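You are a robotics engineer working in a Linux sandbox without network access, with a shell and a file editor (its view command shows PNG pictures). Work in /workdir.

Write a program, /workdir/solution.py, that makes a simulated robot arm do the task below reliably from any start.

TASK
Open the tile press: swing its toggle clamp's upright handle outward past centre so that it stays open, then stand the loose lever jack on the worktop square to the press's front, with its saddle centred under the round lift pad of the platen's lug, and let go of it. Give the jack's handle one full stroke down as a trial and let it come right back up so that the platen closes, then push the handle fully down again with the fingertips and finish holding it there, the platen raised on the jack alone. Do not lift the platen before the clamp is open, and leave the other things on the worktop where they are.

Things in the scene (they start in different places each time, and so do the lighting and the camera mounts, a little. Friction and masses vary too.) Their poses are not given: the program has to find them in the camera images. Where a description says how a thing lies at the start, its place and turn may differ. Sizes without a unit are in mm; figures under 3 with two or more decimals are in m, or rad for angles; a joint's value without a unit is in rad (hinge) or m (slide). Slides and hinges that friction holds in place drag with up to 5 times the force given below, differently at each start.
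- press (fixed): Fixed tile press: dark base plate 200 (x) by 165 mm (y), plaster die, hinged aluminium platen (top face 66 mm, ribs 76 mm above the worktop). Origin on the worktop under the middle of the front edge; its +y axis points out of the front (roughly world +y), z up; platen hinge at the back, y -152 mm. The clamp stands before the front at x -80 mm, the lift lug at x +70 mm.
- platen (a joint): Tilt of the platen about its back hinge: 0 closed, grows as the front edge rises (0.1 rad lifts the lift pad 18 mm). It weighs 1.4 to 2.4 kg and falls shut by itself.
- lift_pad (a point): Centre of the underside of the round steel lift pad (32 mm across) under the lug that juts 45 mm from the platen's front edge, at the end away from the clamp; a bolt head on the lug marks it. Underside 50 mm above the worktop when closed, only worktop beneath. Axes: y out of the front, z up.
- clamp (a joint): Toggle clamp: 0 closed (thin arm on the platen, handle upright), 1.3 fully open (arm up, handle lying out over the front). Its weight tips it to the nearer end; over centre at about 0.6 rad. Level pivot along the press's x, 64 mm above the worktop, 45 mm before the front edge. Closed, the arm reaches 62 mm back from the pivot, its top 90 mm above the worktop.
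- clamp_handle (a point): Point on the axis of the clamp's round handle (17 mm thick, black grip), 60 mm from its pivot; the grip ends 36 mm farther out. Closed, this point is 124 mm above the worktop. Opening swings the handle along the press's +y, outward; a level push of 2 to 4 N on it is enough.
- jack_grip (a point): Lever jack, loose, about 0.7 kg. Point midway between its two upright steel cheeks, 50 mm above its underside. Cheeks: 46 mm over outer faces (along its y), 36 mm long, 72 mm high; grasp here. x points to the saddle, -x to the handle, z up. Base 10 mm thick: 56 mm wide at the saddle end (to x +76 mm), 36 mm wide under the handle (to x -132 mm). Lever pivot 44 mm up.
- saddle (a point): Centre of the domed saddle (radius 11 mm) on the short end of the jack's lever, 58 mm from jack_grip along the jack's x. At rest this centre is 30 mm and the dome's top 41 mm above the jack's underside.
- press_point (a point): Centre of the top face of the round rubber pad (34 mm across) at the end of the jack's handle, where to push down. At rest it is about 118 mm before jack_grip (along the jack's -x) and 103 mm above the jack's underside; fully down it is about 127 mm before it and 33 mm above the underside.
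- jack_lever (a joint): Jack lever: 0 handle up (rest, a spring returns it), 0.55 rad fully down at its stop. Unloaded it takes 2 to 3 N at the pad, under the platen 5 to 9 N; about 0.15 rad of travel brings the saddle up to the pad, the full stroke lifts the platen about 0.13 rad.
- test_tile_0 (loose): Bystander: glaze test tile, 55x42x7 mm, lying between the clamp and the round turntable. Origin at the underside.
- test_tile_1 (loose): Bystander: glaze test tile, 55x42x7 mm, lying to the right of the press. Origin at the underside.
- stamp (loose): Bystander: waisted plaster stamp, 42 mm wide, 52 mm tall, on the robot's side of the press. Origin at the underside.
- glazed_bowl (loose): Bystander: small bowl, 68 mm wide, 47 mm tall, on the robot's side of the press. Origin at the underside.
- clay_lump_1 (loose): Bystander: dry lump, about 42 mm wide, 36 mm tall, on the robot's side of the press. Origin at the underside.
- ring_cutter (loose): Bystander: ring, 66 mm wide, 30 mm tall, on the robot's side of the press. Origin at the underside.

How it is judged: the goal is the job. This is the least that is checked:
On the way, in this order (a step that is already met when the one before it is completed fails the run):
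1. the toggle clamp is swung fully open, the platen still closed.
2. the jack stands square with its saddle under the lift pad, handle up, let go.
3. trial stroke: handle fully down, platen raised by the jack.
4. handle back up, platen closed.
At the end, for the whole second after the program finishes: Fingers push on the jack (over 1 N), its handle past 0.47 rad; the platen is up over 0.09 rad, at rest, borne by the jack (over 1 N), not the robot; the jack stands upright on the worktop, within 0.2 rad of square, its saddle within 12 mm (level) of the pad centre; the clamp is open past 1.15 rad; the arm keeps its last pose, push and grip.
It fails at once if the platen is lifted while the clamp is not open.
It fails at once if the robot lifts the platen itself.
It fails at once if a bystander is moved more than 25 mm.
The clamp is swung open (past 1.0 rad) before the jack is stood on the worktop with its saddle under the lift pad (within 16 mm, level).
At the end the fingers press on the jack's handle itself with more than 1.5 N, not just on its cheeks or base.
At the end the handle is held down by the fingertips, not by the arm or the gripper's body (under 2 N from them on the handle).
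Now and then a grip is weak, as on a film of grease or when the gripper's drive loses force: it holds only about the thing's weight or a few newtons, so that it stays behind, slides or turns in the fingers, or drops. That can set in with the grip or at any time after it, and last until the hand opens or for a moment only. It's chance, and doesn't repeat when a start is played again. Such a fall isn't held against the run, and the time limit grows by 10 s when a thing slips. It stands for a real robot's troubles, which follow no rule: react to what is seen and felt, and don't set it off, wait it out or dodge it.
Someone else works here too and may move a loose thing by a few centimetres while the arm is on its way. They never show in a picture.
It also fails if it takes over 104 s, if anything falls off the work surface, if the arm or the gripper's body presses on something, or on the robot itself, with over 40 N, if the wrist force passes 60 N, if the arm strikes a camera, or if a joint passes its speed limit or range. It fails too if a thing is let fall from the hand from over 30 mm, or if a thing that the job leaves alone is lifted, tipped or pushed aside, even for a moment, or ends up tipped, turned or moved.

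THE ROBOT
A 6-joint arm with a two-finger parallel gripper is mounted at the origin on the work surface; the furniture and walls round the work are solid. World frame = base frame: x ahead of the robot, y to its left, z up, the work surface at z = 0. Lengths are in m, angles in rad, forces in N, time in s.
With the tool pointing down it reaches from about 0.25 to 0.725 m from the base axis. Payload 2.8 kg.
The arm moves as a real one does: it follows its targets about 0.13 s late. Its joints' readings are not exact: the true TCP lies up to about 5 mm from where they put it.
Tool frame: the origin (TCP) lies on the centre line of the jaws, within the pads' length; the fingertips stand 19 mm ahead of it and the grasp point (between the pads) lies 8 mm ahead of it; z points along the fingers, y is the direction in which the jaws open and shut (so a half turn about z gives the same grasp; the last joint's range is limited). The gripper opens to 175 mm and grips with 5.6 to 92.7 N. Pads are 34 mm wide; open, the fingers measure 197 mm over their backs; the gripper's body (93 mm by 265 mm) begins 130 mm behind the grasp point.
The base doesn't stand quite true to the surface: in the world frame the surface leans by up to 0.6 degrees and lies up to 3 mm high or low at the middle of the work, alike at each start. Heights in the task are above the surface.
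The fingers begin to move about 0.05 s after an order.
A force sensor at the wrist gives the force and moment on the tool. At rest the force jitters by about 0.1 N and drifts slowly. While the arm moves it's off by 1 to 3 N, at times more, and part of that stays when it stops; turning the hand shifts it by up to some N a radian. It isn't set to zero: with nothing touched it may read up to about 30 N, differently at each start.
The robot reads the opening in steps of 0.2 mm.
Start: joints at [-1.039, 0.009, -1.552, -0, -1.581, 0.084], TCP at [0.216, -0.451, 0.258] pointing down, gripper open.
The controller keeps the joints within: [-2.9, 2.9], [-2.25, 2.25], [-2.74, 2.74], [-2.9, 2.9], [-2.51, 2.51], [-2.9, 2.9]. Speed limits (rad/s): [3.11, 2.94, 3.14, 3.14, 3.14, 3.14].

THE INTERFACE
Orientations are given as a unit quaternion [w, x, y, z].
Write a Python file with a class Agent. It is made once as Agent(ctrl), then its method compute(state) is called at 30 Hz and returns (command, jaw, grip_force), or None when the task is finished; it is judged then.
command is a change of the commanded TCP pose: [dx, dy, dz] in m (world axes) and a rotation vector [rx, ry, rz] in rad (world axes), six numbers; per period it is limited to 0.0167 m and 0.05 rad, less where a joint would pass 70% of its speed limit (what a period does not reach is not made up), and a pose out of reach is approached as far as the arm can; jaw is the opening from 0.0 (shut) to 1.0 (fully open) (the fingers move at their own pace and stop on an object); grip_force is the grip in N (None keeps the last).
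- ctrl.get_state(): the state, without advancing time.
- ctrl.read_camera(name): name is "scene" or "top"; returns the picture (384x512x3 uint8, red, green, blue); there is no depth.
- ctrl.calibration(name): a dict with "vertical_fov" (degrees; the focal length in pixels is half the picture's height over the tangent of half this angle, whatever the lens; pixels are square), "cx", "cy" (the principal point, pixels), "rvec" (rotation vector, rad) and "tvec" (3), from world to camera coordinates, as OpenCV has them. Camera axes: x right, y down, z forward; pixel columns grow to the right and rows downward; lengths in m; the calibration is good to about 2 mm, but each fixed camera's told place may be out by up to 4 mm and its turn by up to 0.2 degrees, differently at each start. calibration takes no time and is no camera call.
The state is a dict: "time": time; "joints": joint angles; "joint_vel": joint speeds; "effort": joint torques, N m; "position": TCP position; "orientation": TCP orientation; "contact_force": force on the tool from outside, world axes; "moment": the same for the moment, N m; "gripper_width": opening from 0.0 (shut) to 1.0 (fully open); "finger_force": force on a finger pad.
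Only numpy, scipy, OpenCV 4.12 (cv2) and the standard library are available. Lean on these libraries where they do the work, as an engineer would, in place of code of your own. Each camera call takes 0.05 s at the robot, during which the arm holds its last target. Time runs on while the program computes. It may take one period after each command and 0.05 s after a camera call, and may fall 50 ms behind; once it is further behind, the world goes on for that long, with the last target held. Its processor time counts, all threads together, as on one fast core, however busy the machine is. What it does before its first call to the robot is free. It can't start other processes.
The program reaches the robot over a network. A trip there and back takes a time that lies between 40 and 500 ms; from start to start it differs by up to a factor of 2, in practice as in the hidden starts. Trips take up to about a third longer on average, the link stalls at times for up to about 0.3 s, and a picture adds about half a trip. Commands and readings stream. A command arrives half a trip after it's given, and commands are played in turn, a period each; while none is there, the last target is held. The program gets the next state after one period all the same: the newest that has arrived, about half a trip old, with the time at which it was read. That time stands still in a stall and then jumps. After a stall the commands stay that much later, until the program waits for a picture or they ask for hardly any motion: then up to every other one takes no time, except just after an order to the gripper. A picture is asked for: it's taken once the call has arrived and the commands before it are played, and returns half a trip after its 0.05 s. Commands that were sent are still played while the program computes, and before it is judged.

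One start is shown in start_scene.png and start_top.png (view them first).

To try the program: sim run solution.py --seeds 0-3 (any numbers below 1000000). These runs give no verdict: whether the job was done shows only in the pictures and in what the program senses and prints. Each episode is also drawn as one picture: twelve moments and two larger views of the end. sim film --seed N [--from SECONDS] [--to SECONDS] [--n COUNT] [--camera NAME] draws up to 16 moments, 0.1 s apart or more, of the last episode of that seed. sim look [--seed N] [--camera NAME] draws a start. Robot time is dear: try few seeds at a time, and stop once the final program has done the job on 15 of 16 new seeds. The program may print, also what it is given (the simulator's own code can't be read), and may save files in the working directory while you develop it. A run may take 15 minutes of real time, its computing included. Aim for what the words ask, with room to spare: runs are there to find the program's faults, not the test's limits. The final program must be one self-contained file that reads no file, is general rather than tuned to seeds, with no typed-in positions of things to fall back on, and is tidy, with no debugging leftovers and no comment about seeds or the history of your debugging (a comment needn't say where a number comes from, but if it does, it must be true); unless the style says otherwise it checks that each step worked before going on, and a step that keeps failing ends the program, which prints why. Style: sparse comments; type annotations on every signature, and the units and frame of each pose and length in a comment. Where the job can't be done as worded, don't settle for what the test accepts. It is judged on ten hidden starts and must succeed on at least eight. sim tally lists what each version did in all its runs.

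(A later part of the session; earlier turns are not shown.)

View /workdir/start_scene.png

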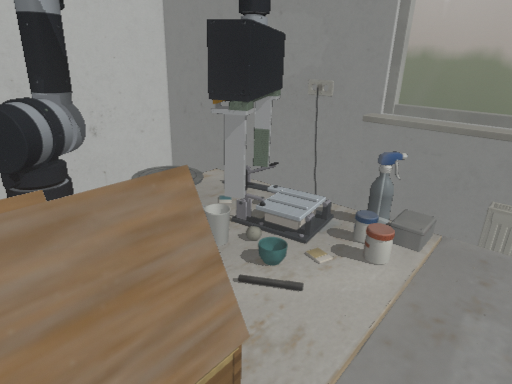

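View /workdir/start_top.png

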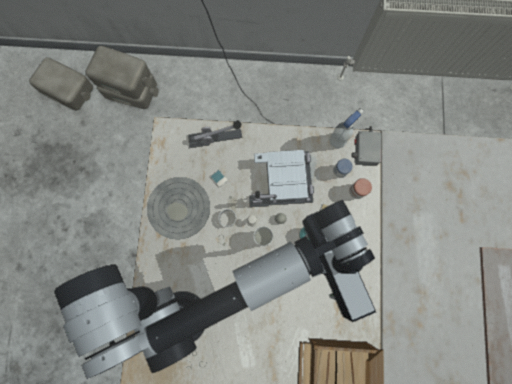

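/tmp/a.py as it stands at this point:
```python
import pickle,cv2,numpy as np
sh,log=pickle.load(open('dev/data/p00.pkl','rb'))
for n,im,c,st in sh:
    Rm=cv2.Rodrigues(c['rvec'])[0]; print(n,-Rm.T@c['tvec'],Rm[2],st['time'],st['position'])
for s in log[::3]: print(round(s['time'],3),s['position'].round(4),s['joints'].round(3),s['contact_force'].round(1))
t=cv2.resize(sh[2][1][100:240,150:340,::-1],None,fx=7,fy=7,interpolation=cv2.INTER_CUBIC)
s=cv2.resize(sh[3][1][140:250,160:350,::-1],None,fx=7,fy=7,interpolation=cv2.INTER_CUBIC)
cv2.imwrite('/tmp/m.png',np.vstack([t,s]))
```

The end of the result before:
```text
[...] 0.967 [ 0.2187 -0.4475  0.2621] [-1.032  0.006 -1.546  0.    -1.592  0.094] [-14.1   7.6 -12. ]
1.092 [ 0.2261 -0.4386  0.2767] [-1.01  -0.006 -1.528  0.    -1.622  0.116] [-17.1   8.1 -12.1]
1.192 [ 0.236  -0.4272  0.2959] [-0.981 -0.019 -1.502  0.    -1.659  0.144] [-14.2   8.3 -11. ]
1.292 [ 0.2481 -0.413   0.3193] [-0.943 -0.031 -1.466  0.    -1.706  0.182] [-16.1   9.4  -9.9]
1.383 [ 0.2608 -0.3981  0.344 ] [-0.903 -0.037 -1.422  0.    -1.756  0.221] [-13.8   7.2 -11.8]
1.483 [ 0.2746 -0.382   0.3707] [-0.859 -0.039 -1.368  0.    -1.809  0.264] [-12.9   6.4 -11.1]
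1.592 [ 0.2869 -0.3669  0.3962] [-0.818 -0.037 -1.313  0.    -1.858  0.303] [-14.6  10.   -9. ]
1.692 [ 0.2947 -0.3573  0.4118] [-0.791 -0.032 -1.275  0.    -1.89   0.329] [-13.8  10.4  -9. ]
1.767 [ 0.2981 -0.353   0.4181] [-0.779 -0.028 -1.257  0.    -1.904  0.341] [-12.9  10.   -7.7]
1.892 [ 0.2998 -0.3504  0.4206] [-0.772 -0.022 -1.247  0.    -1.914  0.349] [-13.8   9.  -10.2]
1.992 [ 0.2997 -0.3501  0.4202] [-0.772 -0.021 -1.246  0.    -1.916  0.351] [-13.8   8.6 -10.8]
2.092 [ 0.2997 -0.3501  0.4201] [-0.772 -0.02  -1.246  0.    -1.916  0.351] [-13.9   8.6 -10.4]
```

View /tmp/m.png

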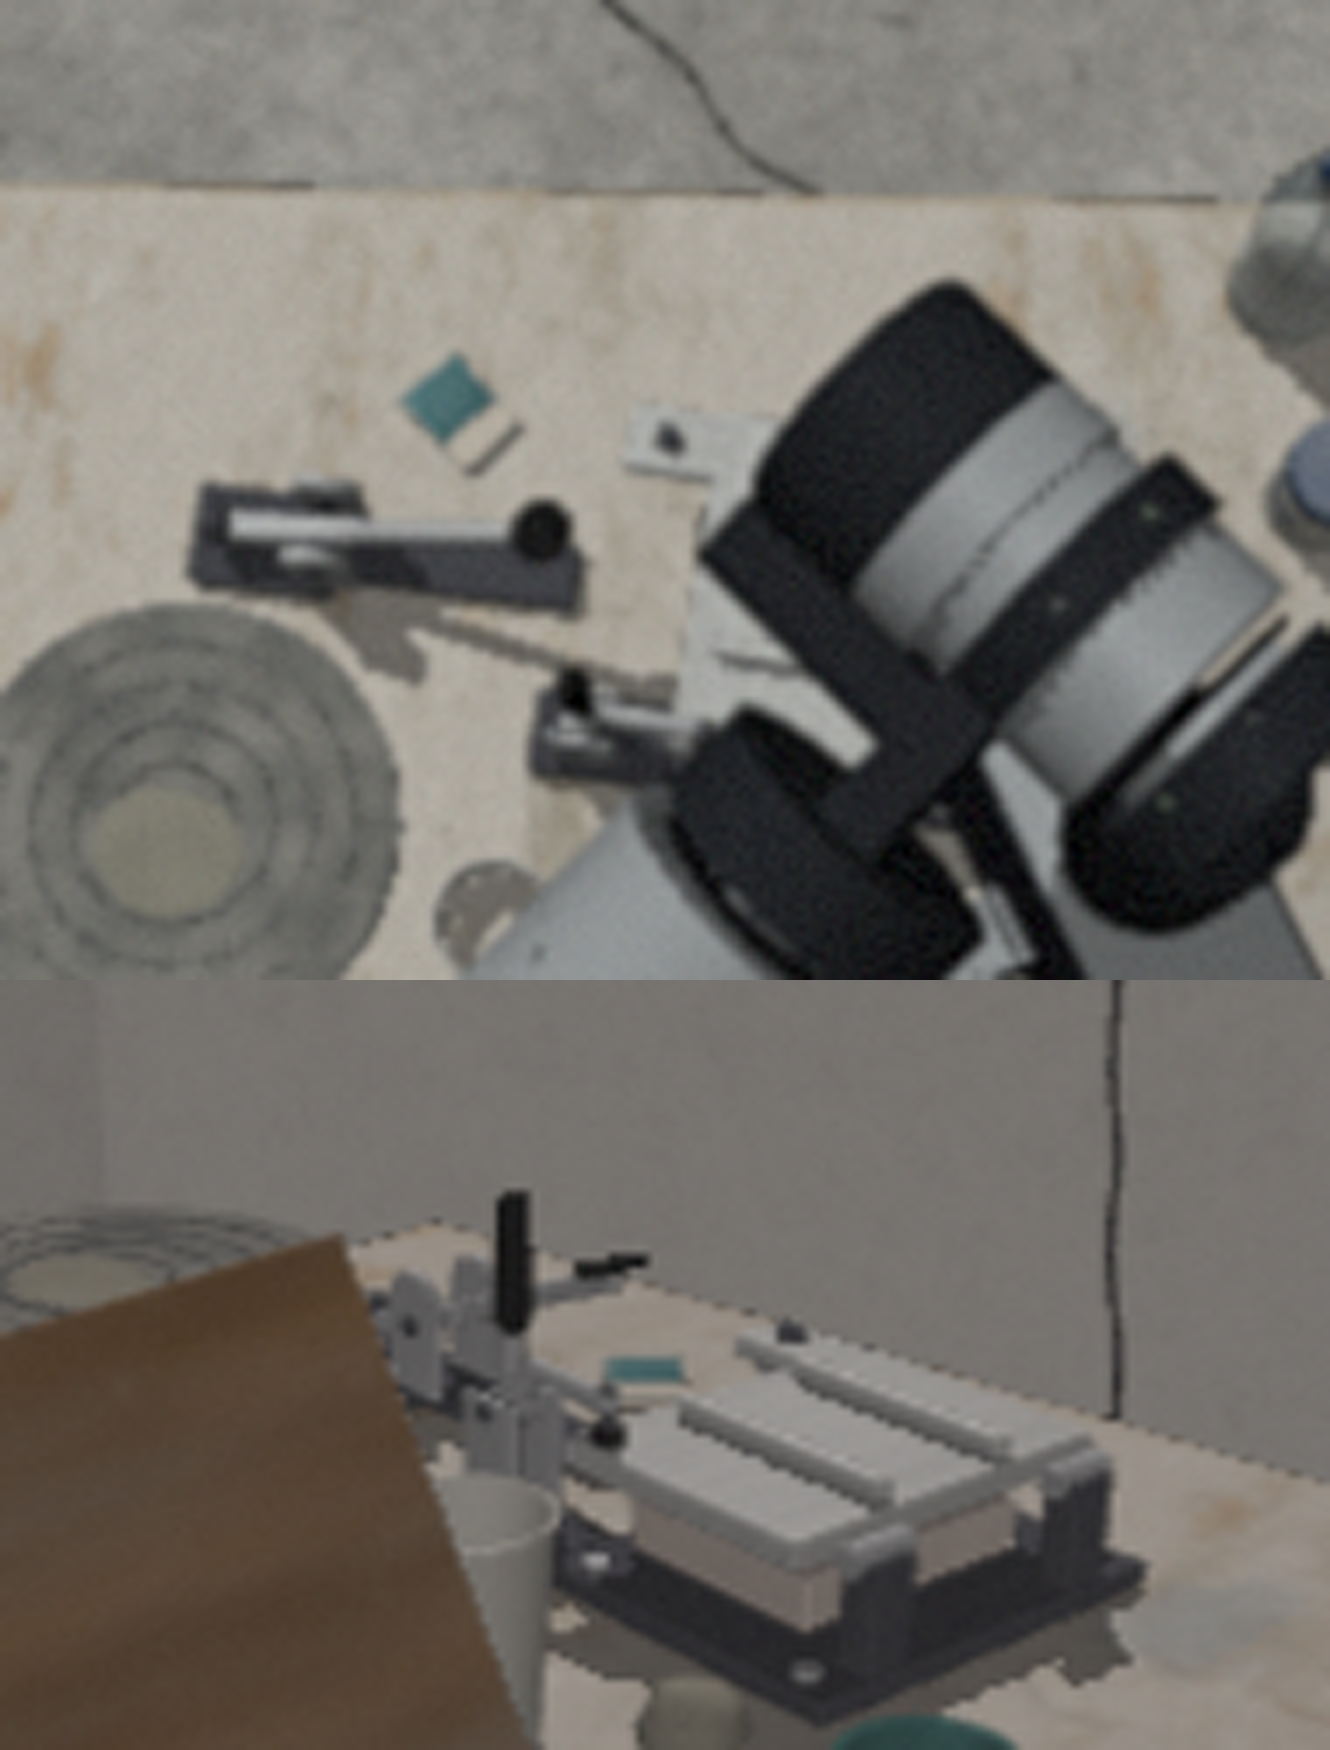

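```bash
cd /workdir; cat > dev/snap.py <<'E'
import numpy as np, pickle, glob
class Agent:
    def __init__(s, ctrl): s.c=ctrl
    def compute(s,st):
        sh=[(n,s.c.read_camera(n),s.c.calibration(n),st) for n in ('top','scene')]
        print(s.c.get_state()['time'])
        pickle.dump((sh,[]),open('/workdir/dev/data/s_%d.pkl'%int(sh[0][2]['cx']*1e4),'wb'))
E
for s in 0 1 2 3 4 5 6 7 8 9; do sim run dev/snap.py --seeds $s | grep -A1 printed | tail -1; mv dev/data/s_*.pkl dev/data/s$(printf %02d $s).pkl; done; cp dev/data/p00.pkl dev/data/s11.pkl
cat > /tmp/a.py <<'E'
import pickle,cv2,numpy as np,glob
for f in sorted(glob.glob('dev/data/s*.pkl')):
  sh,log=pickle.load(open(f,'rb'))
  for n,im,c,st in sh[:2]:
    Rm=cv2.Rodrigues(c['rvec'])[0]; print(f,n,(-Rm.T@c['tvec']).round(3),round(c['vertical_fov'],2),round(c['cx'],1),round(c['cy'],1))
sh,_=pickle.load(open('dev/data/s00.pkl','rb'))
print(np.abs(sh[0][1][...,::-1].astype(int)-cv2.imread('pics/look_5.png')).mean())
E
python3 /tmp/a.py
```

```text
    0.55
    0.475
    0.5167
    0.4333
    0.425
    0.7083
    0.475
    0.6083
    0.5167
    0.5417
dev/data/s00.pkl top [ 0.219 -0.227  1.388] 53.69 253.7 189.7
dev/data/s00.pkl scene [-0.278 -0.869  0.444] 56.85 252.2 192.7
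dev/data/s01.pkl top [ 0.222 -0.239  1.385] 53.69 253.7 189.7
dev/data/s01.pkl scene [-0.263 -0.851  0.448] 56.85 252.2 192.7
dev/data/s02.pkl top [ 0.206 -0.245  1.412] 53.69 253.7 189.7
dev/data/s02.pkl scene [-0.282 -0.871  0.454] 56.85 252.2 192.7
dev/data/s03.pkl top [ 0.222 -0.246  1.407] 53.69 253.7 189.7
dev/data/s03.pkl scene [-0.273 -0.86   0.458] 56.85 252.2 192.7
dev/data/s04.pkl top [ 0.223 -0.24   1.382] 53.69 253.7 189.7
dev/data/s04.pkl scene [-0.267 -0.848  0.468] 56.85 252.2 192.7
dev/data/s05.pkl top [ 0.197 -0.24   1.412] 53.69 253.7 189.7
dev/data/s05.pkl scene [-0.272 -0.843  0.446] 56.85 252.2 192.7
dev/data/s06.pkl top [ 0.206 -0.259  1.411] 53.69 253.7 189.7
dev/data/s06.pkl scene [-0.261 -0.843  0.469] 56.85 252.2 192.7
dev/data/s07.pkl top [ 0.223 -0.229  1.381] 53.69 253.7 189.7
dev/data/s07.pkl scene [-0.292 -0.864  0.442] 56.85 252.2 192.7
dev/data/s08.pkl top [ 0.196 -0.232  1.402] 53.69 253.7 189.7
dev/data/s08.pkl scene [-0.294 -0.851  0.465] 56.85 252.2 192.7
dev/data/s09.pkl top [ 0.194 -0.246  1.408] 53.69 253.7 189.7
dev/data/s09.pkl scene [-0.281 -0.838  0.445] 56.85 252.2 192.7
dev/data/s11.pkl top [ 0.199 -0.241  1.382] 53.69 253.7 189.7
dev/data/s11.pkl scene [-0.291 -0.846  0.466] 56.85 252.2 192.7
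1.7353617350260417
```

```bash
cd /workdir; cat > dev/util.py <<'E'
import pickle,cv2,numpy as np,glob
def K(c):
    f=192/np.tan(np.radians(c['vertical_fov'])/2); return np.array([[f,0,c['cx']],[0,f,c['cy']],[0,0,1]])
def proj(c,P):
    q=(P@cv2.Rodrigues(c['rvec'])[0].T+c['tvec'])@K(c).T; return q[...,:2]/q[...,2:]
def rect(im,c,z,x0,x1,y0,y1,r):
    X,Y=np.meshgrid(np.arange(x1,x0,-r),np.arange(y1,y0,-r),indexing='ij')
    uv=proj(c,np.dstack([X,Y,X*0+z])).astype(np.float32)
    return cv2.remap(im,uv[...,0],uv[...,1],cv2.INTER_CUBIC)
def grid(o,x1,y1,r,step=.05):
    for k in np.arange(-1,1,step):
        i=int(round((x1-k)/r)); j=int(round((y1-k)/r))
        cv2.line(o,(0,i),(12,i),(0,0,255)); cv2.putText(o,'%.2f'%k,(12,i+4),0,.35,(0,0,255))
        cv2.line(o,(j,0),(j,12),(0,0,255)); cv2.putText(o,'%.2f'%k,(j-12,22),0,.35,(0,0,255))
E
cat > /tmp/a.py <<'E'
import sys; sys.path.insert(0,'dev')
from util import *
o=[]
for s in [0,1,3,7,8,11]:
    sh,_=pickle.load(open('dev/data/s%02d.pkl'%s,'rb'))
    a=rect(sh[0][1][...,::-1].copy(),sh[0][2],0,.2,.8,-.45,.5,.001); grid(a,.8,.5,.001); o.append(a[:600,:950])
cv2.imwrite('/tmp/m.png',np.vstack([np.hstack(o[i:i+2]) for i in (0,2,4)]))
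E
python3 /tmp/a.py
```

View /tmp/m.png

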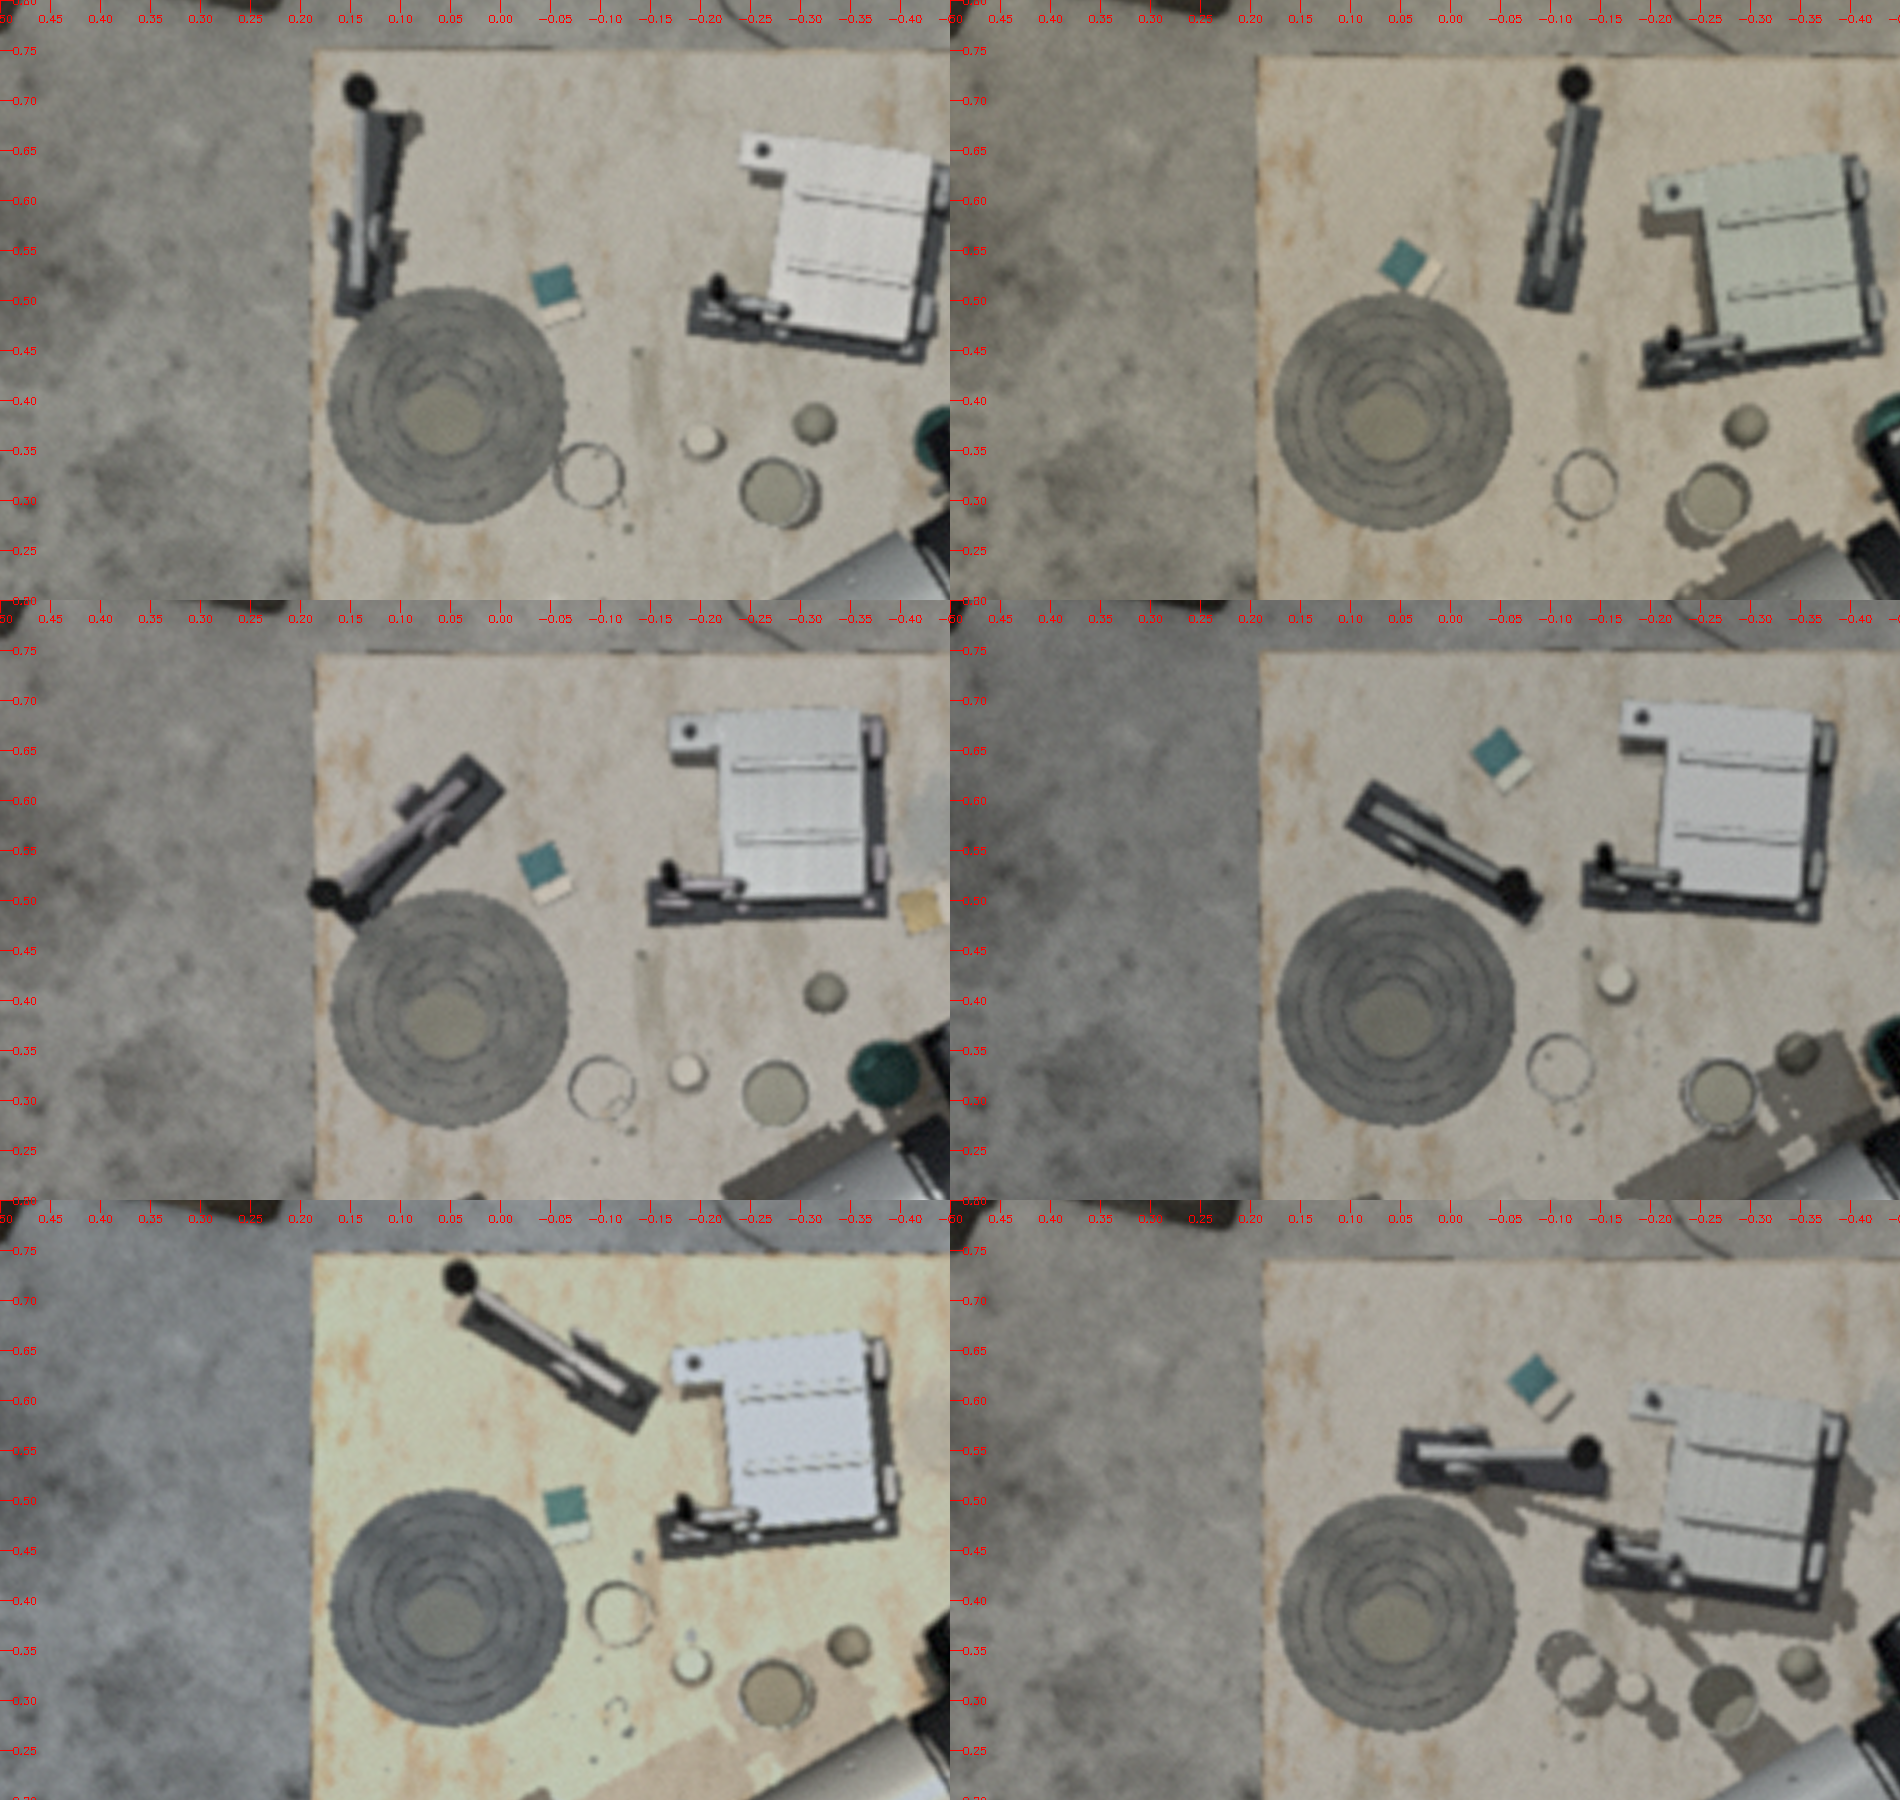

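```bash
cd /workdir; cat > /tmp/a.py <<'E'
import sys; sys.path.insert(0,'dev')
from util import *
o=[]
for s in [0,1,2,3,4,5,6,8,9]:
    sh,_=pickle.load(open('dev/data/s%02d.pkl'%s,'rb'))
    im=sh[1][1][140:250,160:350,::-1]
    o.append(cv2.resize(cv2.convertScaleAbs(im,alpha=1.3),None,fx=3.5,fy=3.5,interpolation=cv2.INTER_CUBIC))
cv2.imwrite('/tmp/m.png',np.vstack([np.hstack(o[i:i+3]) for i in (0,3,6)]))
o=[]
for s in [0,1,2,3,4,5,6,7,8]:
    sh,_=pickle.load(open('dev/data/s%02d.pkl'%s,'rb'))
    im=sh[0][1][105:215,140:320,::-1]
    o.append(cv2.resize(cv2.convertScaleAbs(im,alpha=1.1),None,fx=7,fy=7,interpolation=cv2.INTER_LANCZOS4))
cv2.imwrite('/tmp/m2.png',np.vstack([o[2],o[4]]))
E
python3 /tmp/a.py
```

View /tmp/m.png

View /tmp/m2.png

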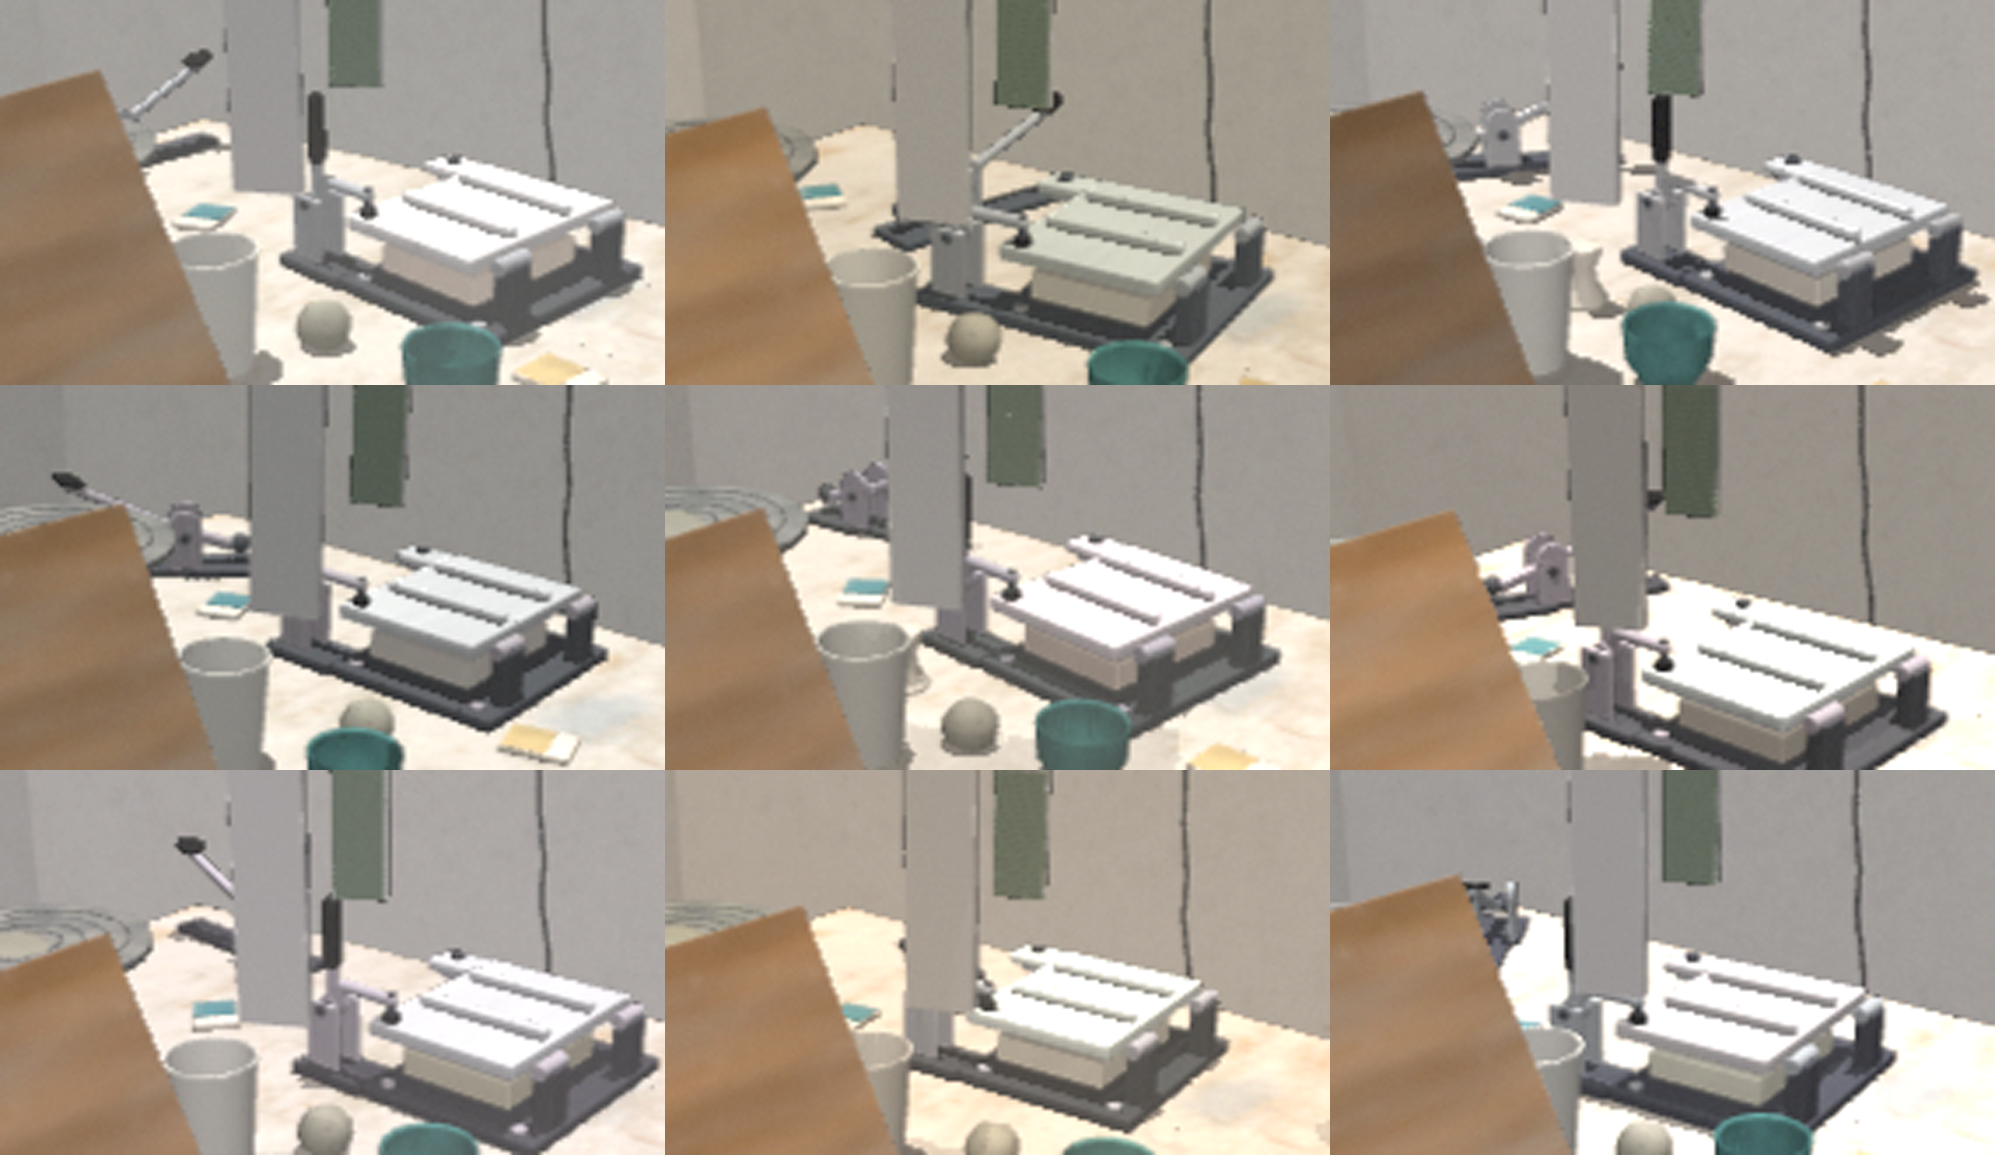

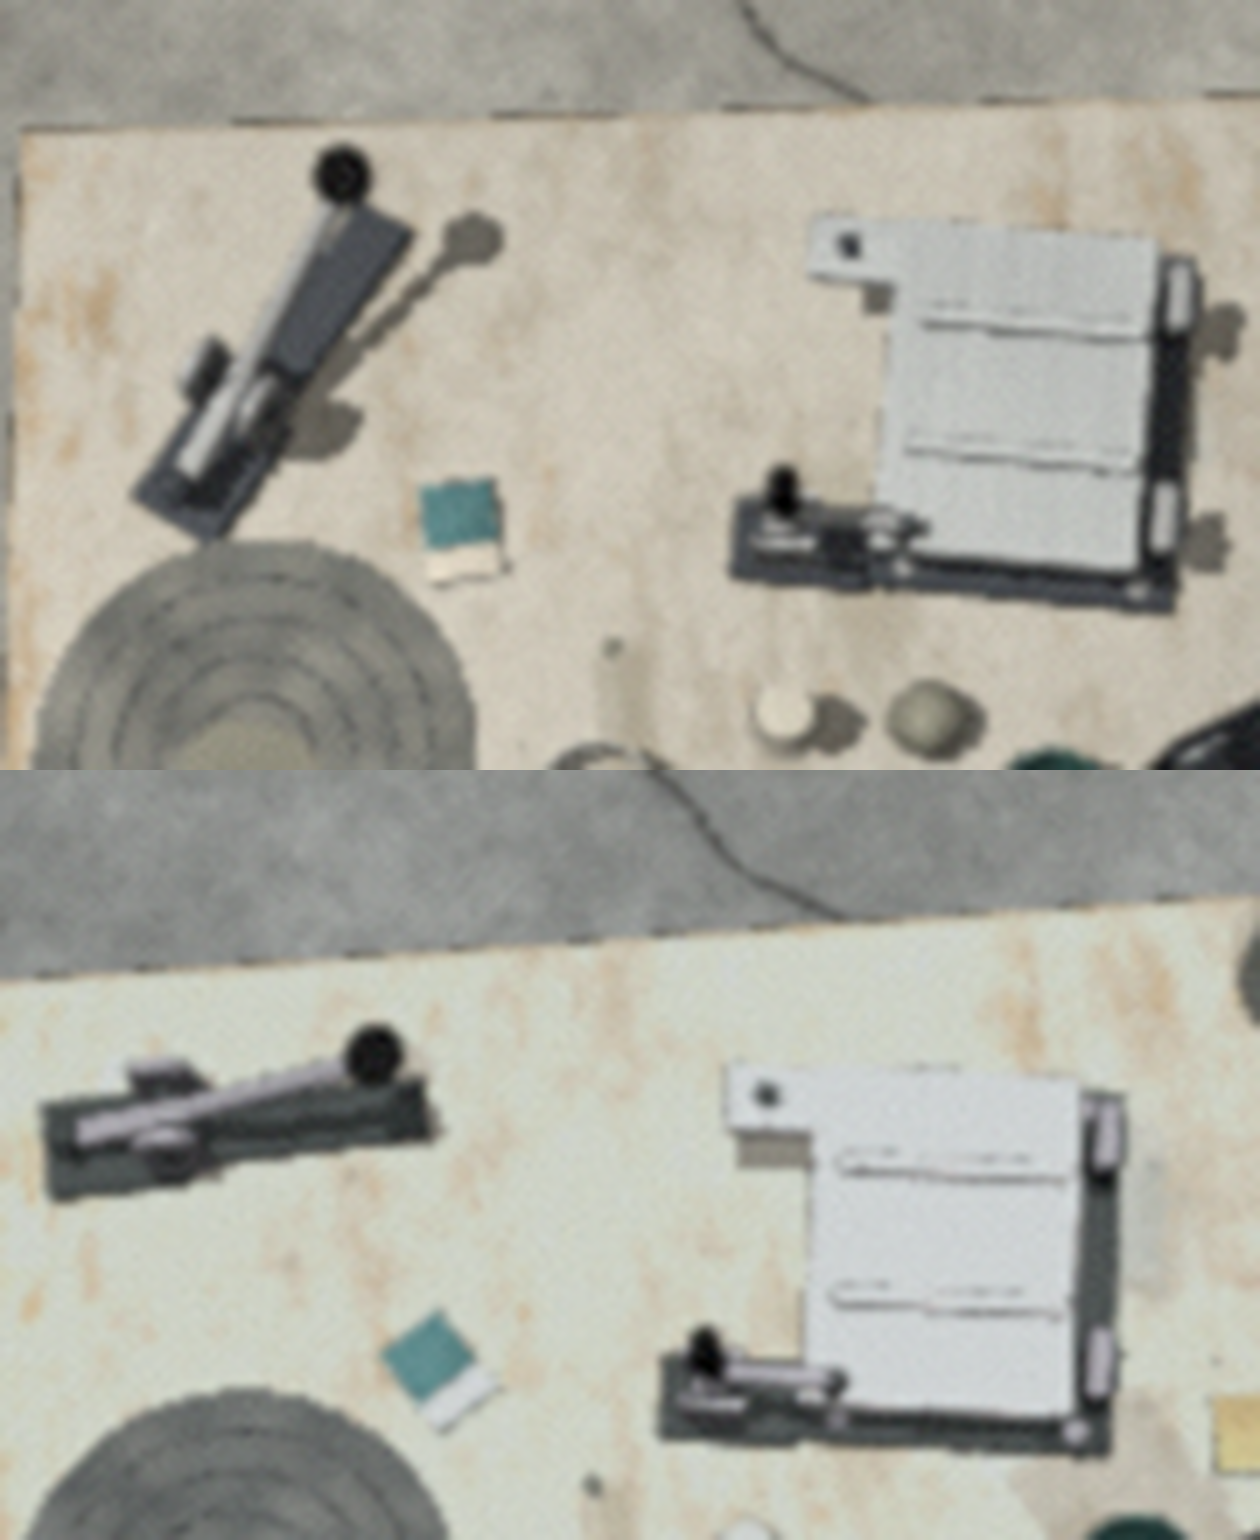

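```bash
cd /workdir; mkdir -p dev/looks; for i in $(seq 0 15); do cp pics/look_$((i+5)).png dev/looks/t$(printf %03d $i).png; done; time (for s in $(seq 16 111); do f=$(sim look --seed $s --camera top | awk '{print $2}'); mv $f dev/looks/t$(printf %03d $s).png; done); python3 -c "
import cv2,numpy as np
for k in range(2):
  ims=[]
  for s in range(16+48*k,64+48*k):
    a=cv2.resize(cv2.imread('dev/looks/t%03d.png'%s)[105:255,135:325],None,fx=1.4,fy=1.4,interpolation=cv2.INTER_CUBIC); cv2.putText(a,str(s),(200,14),0,.5,(0,0,255),2); ims.append(a)
  cv2.imwrite('/tmp/m%d.png'%k,np.vstack([np.hstack(ims[i*8:i*8+8]) for i in range(6)]))
"
```

View /tmp/m0.png

View /tmp/m1.png

```text

real	5m14.330s
user	0m3.856s
sys	0m1.120s
```

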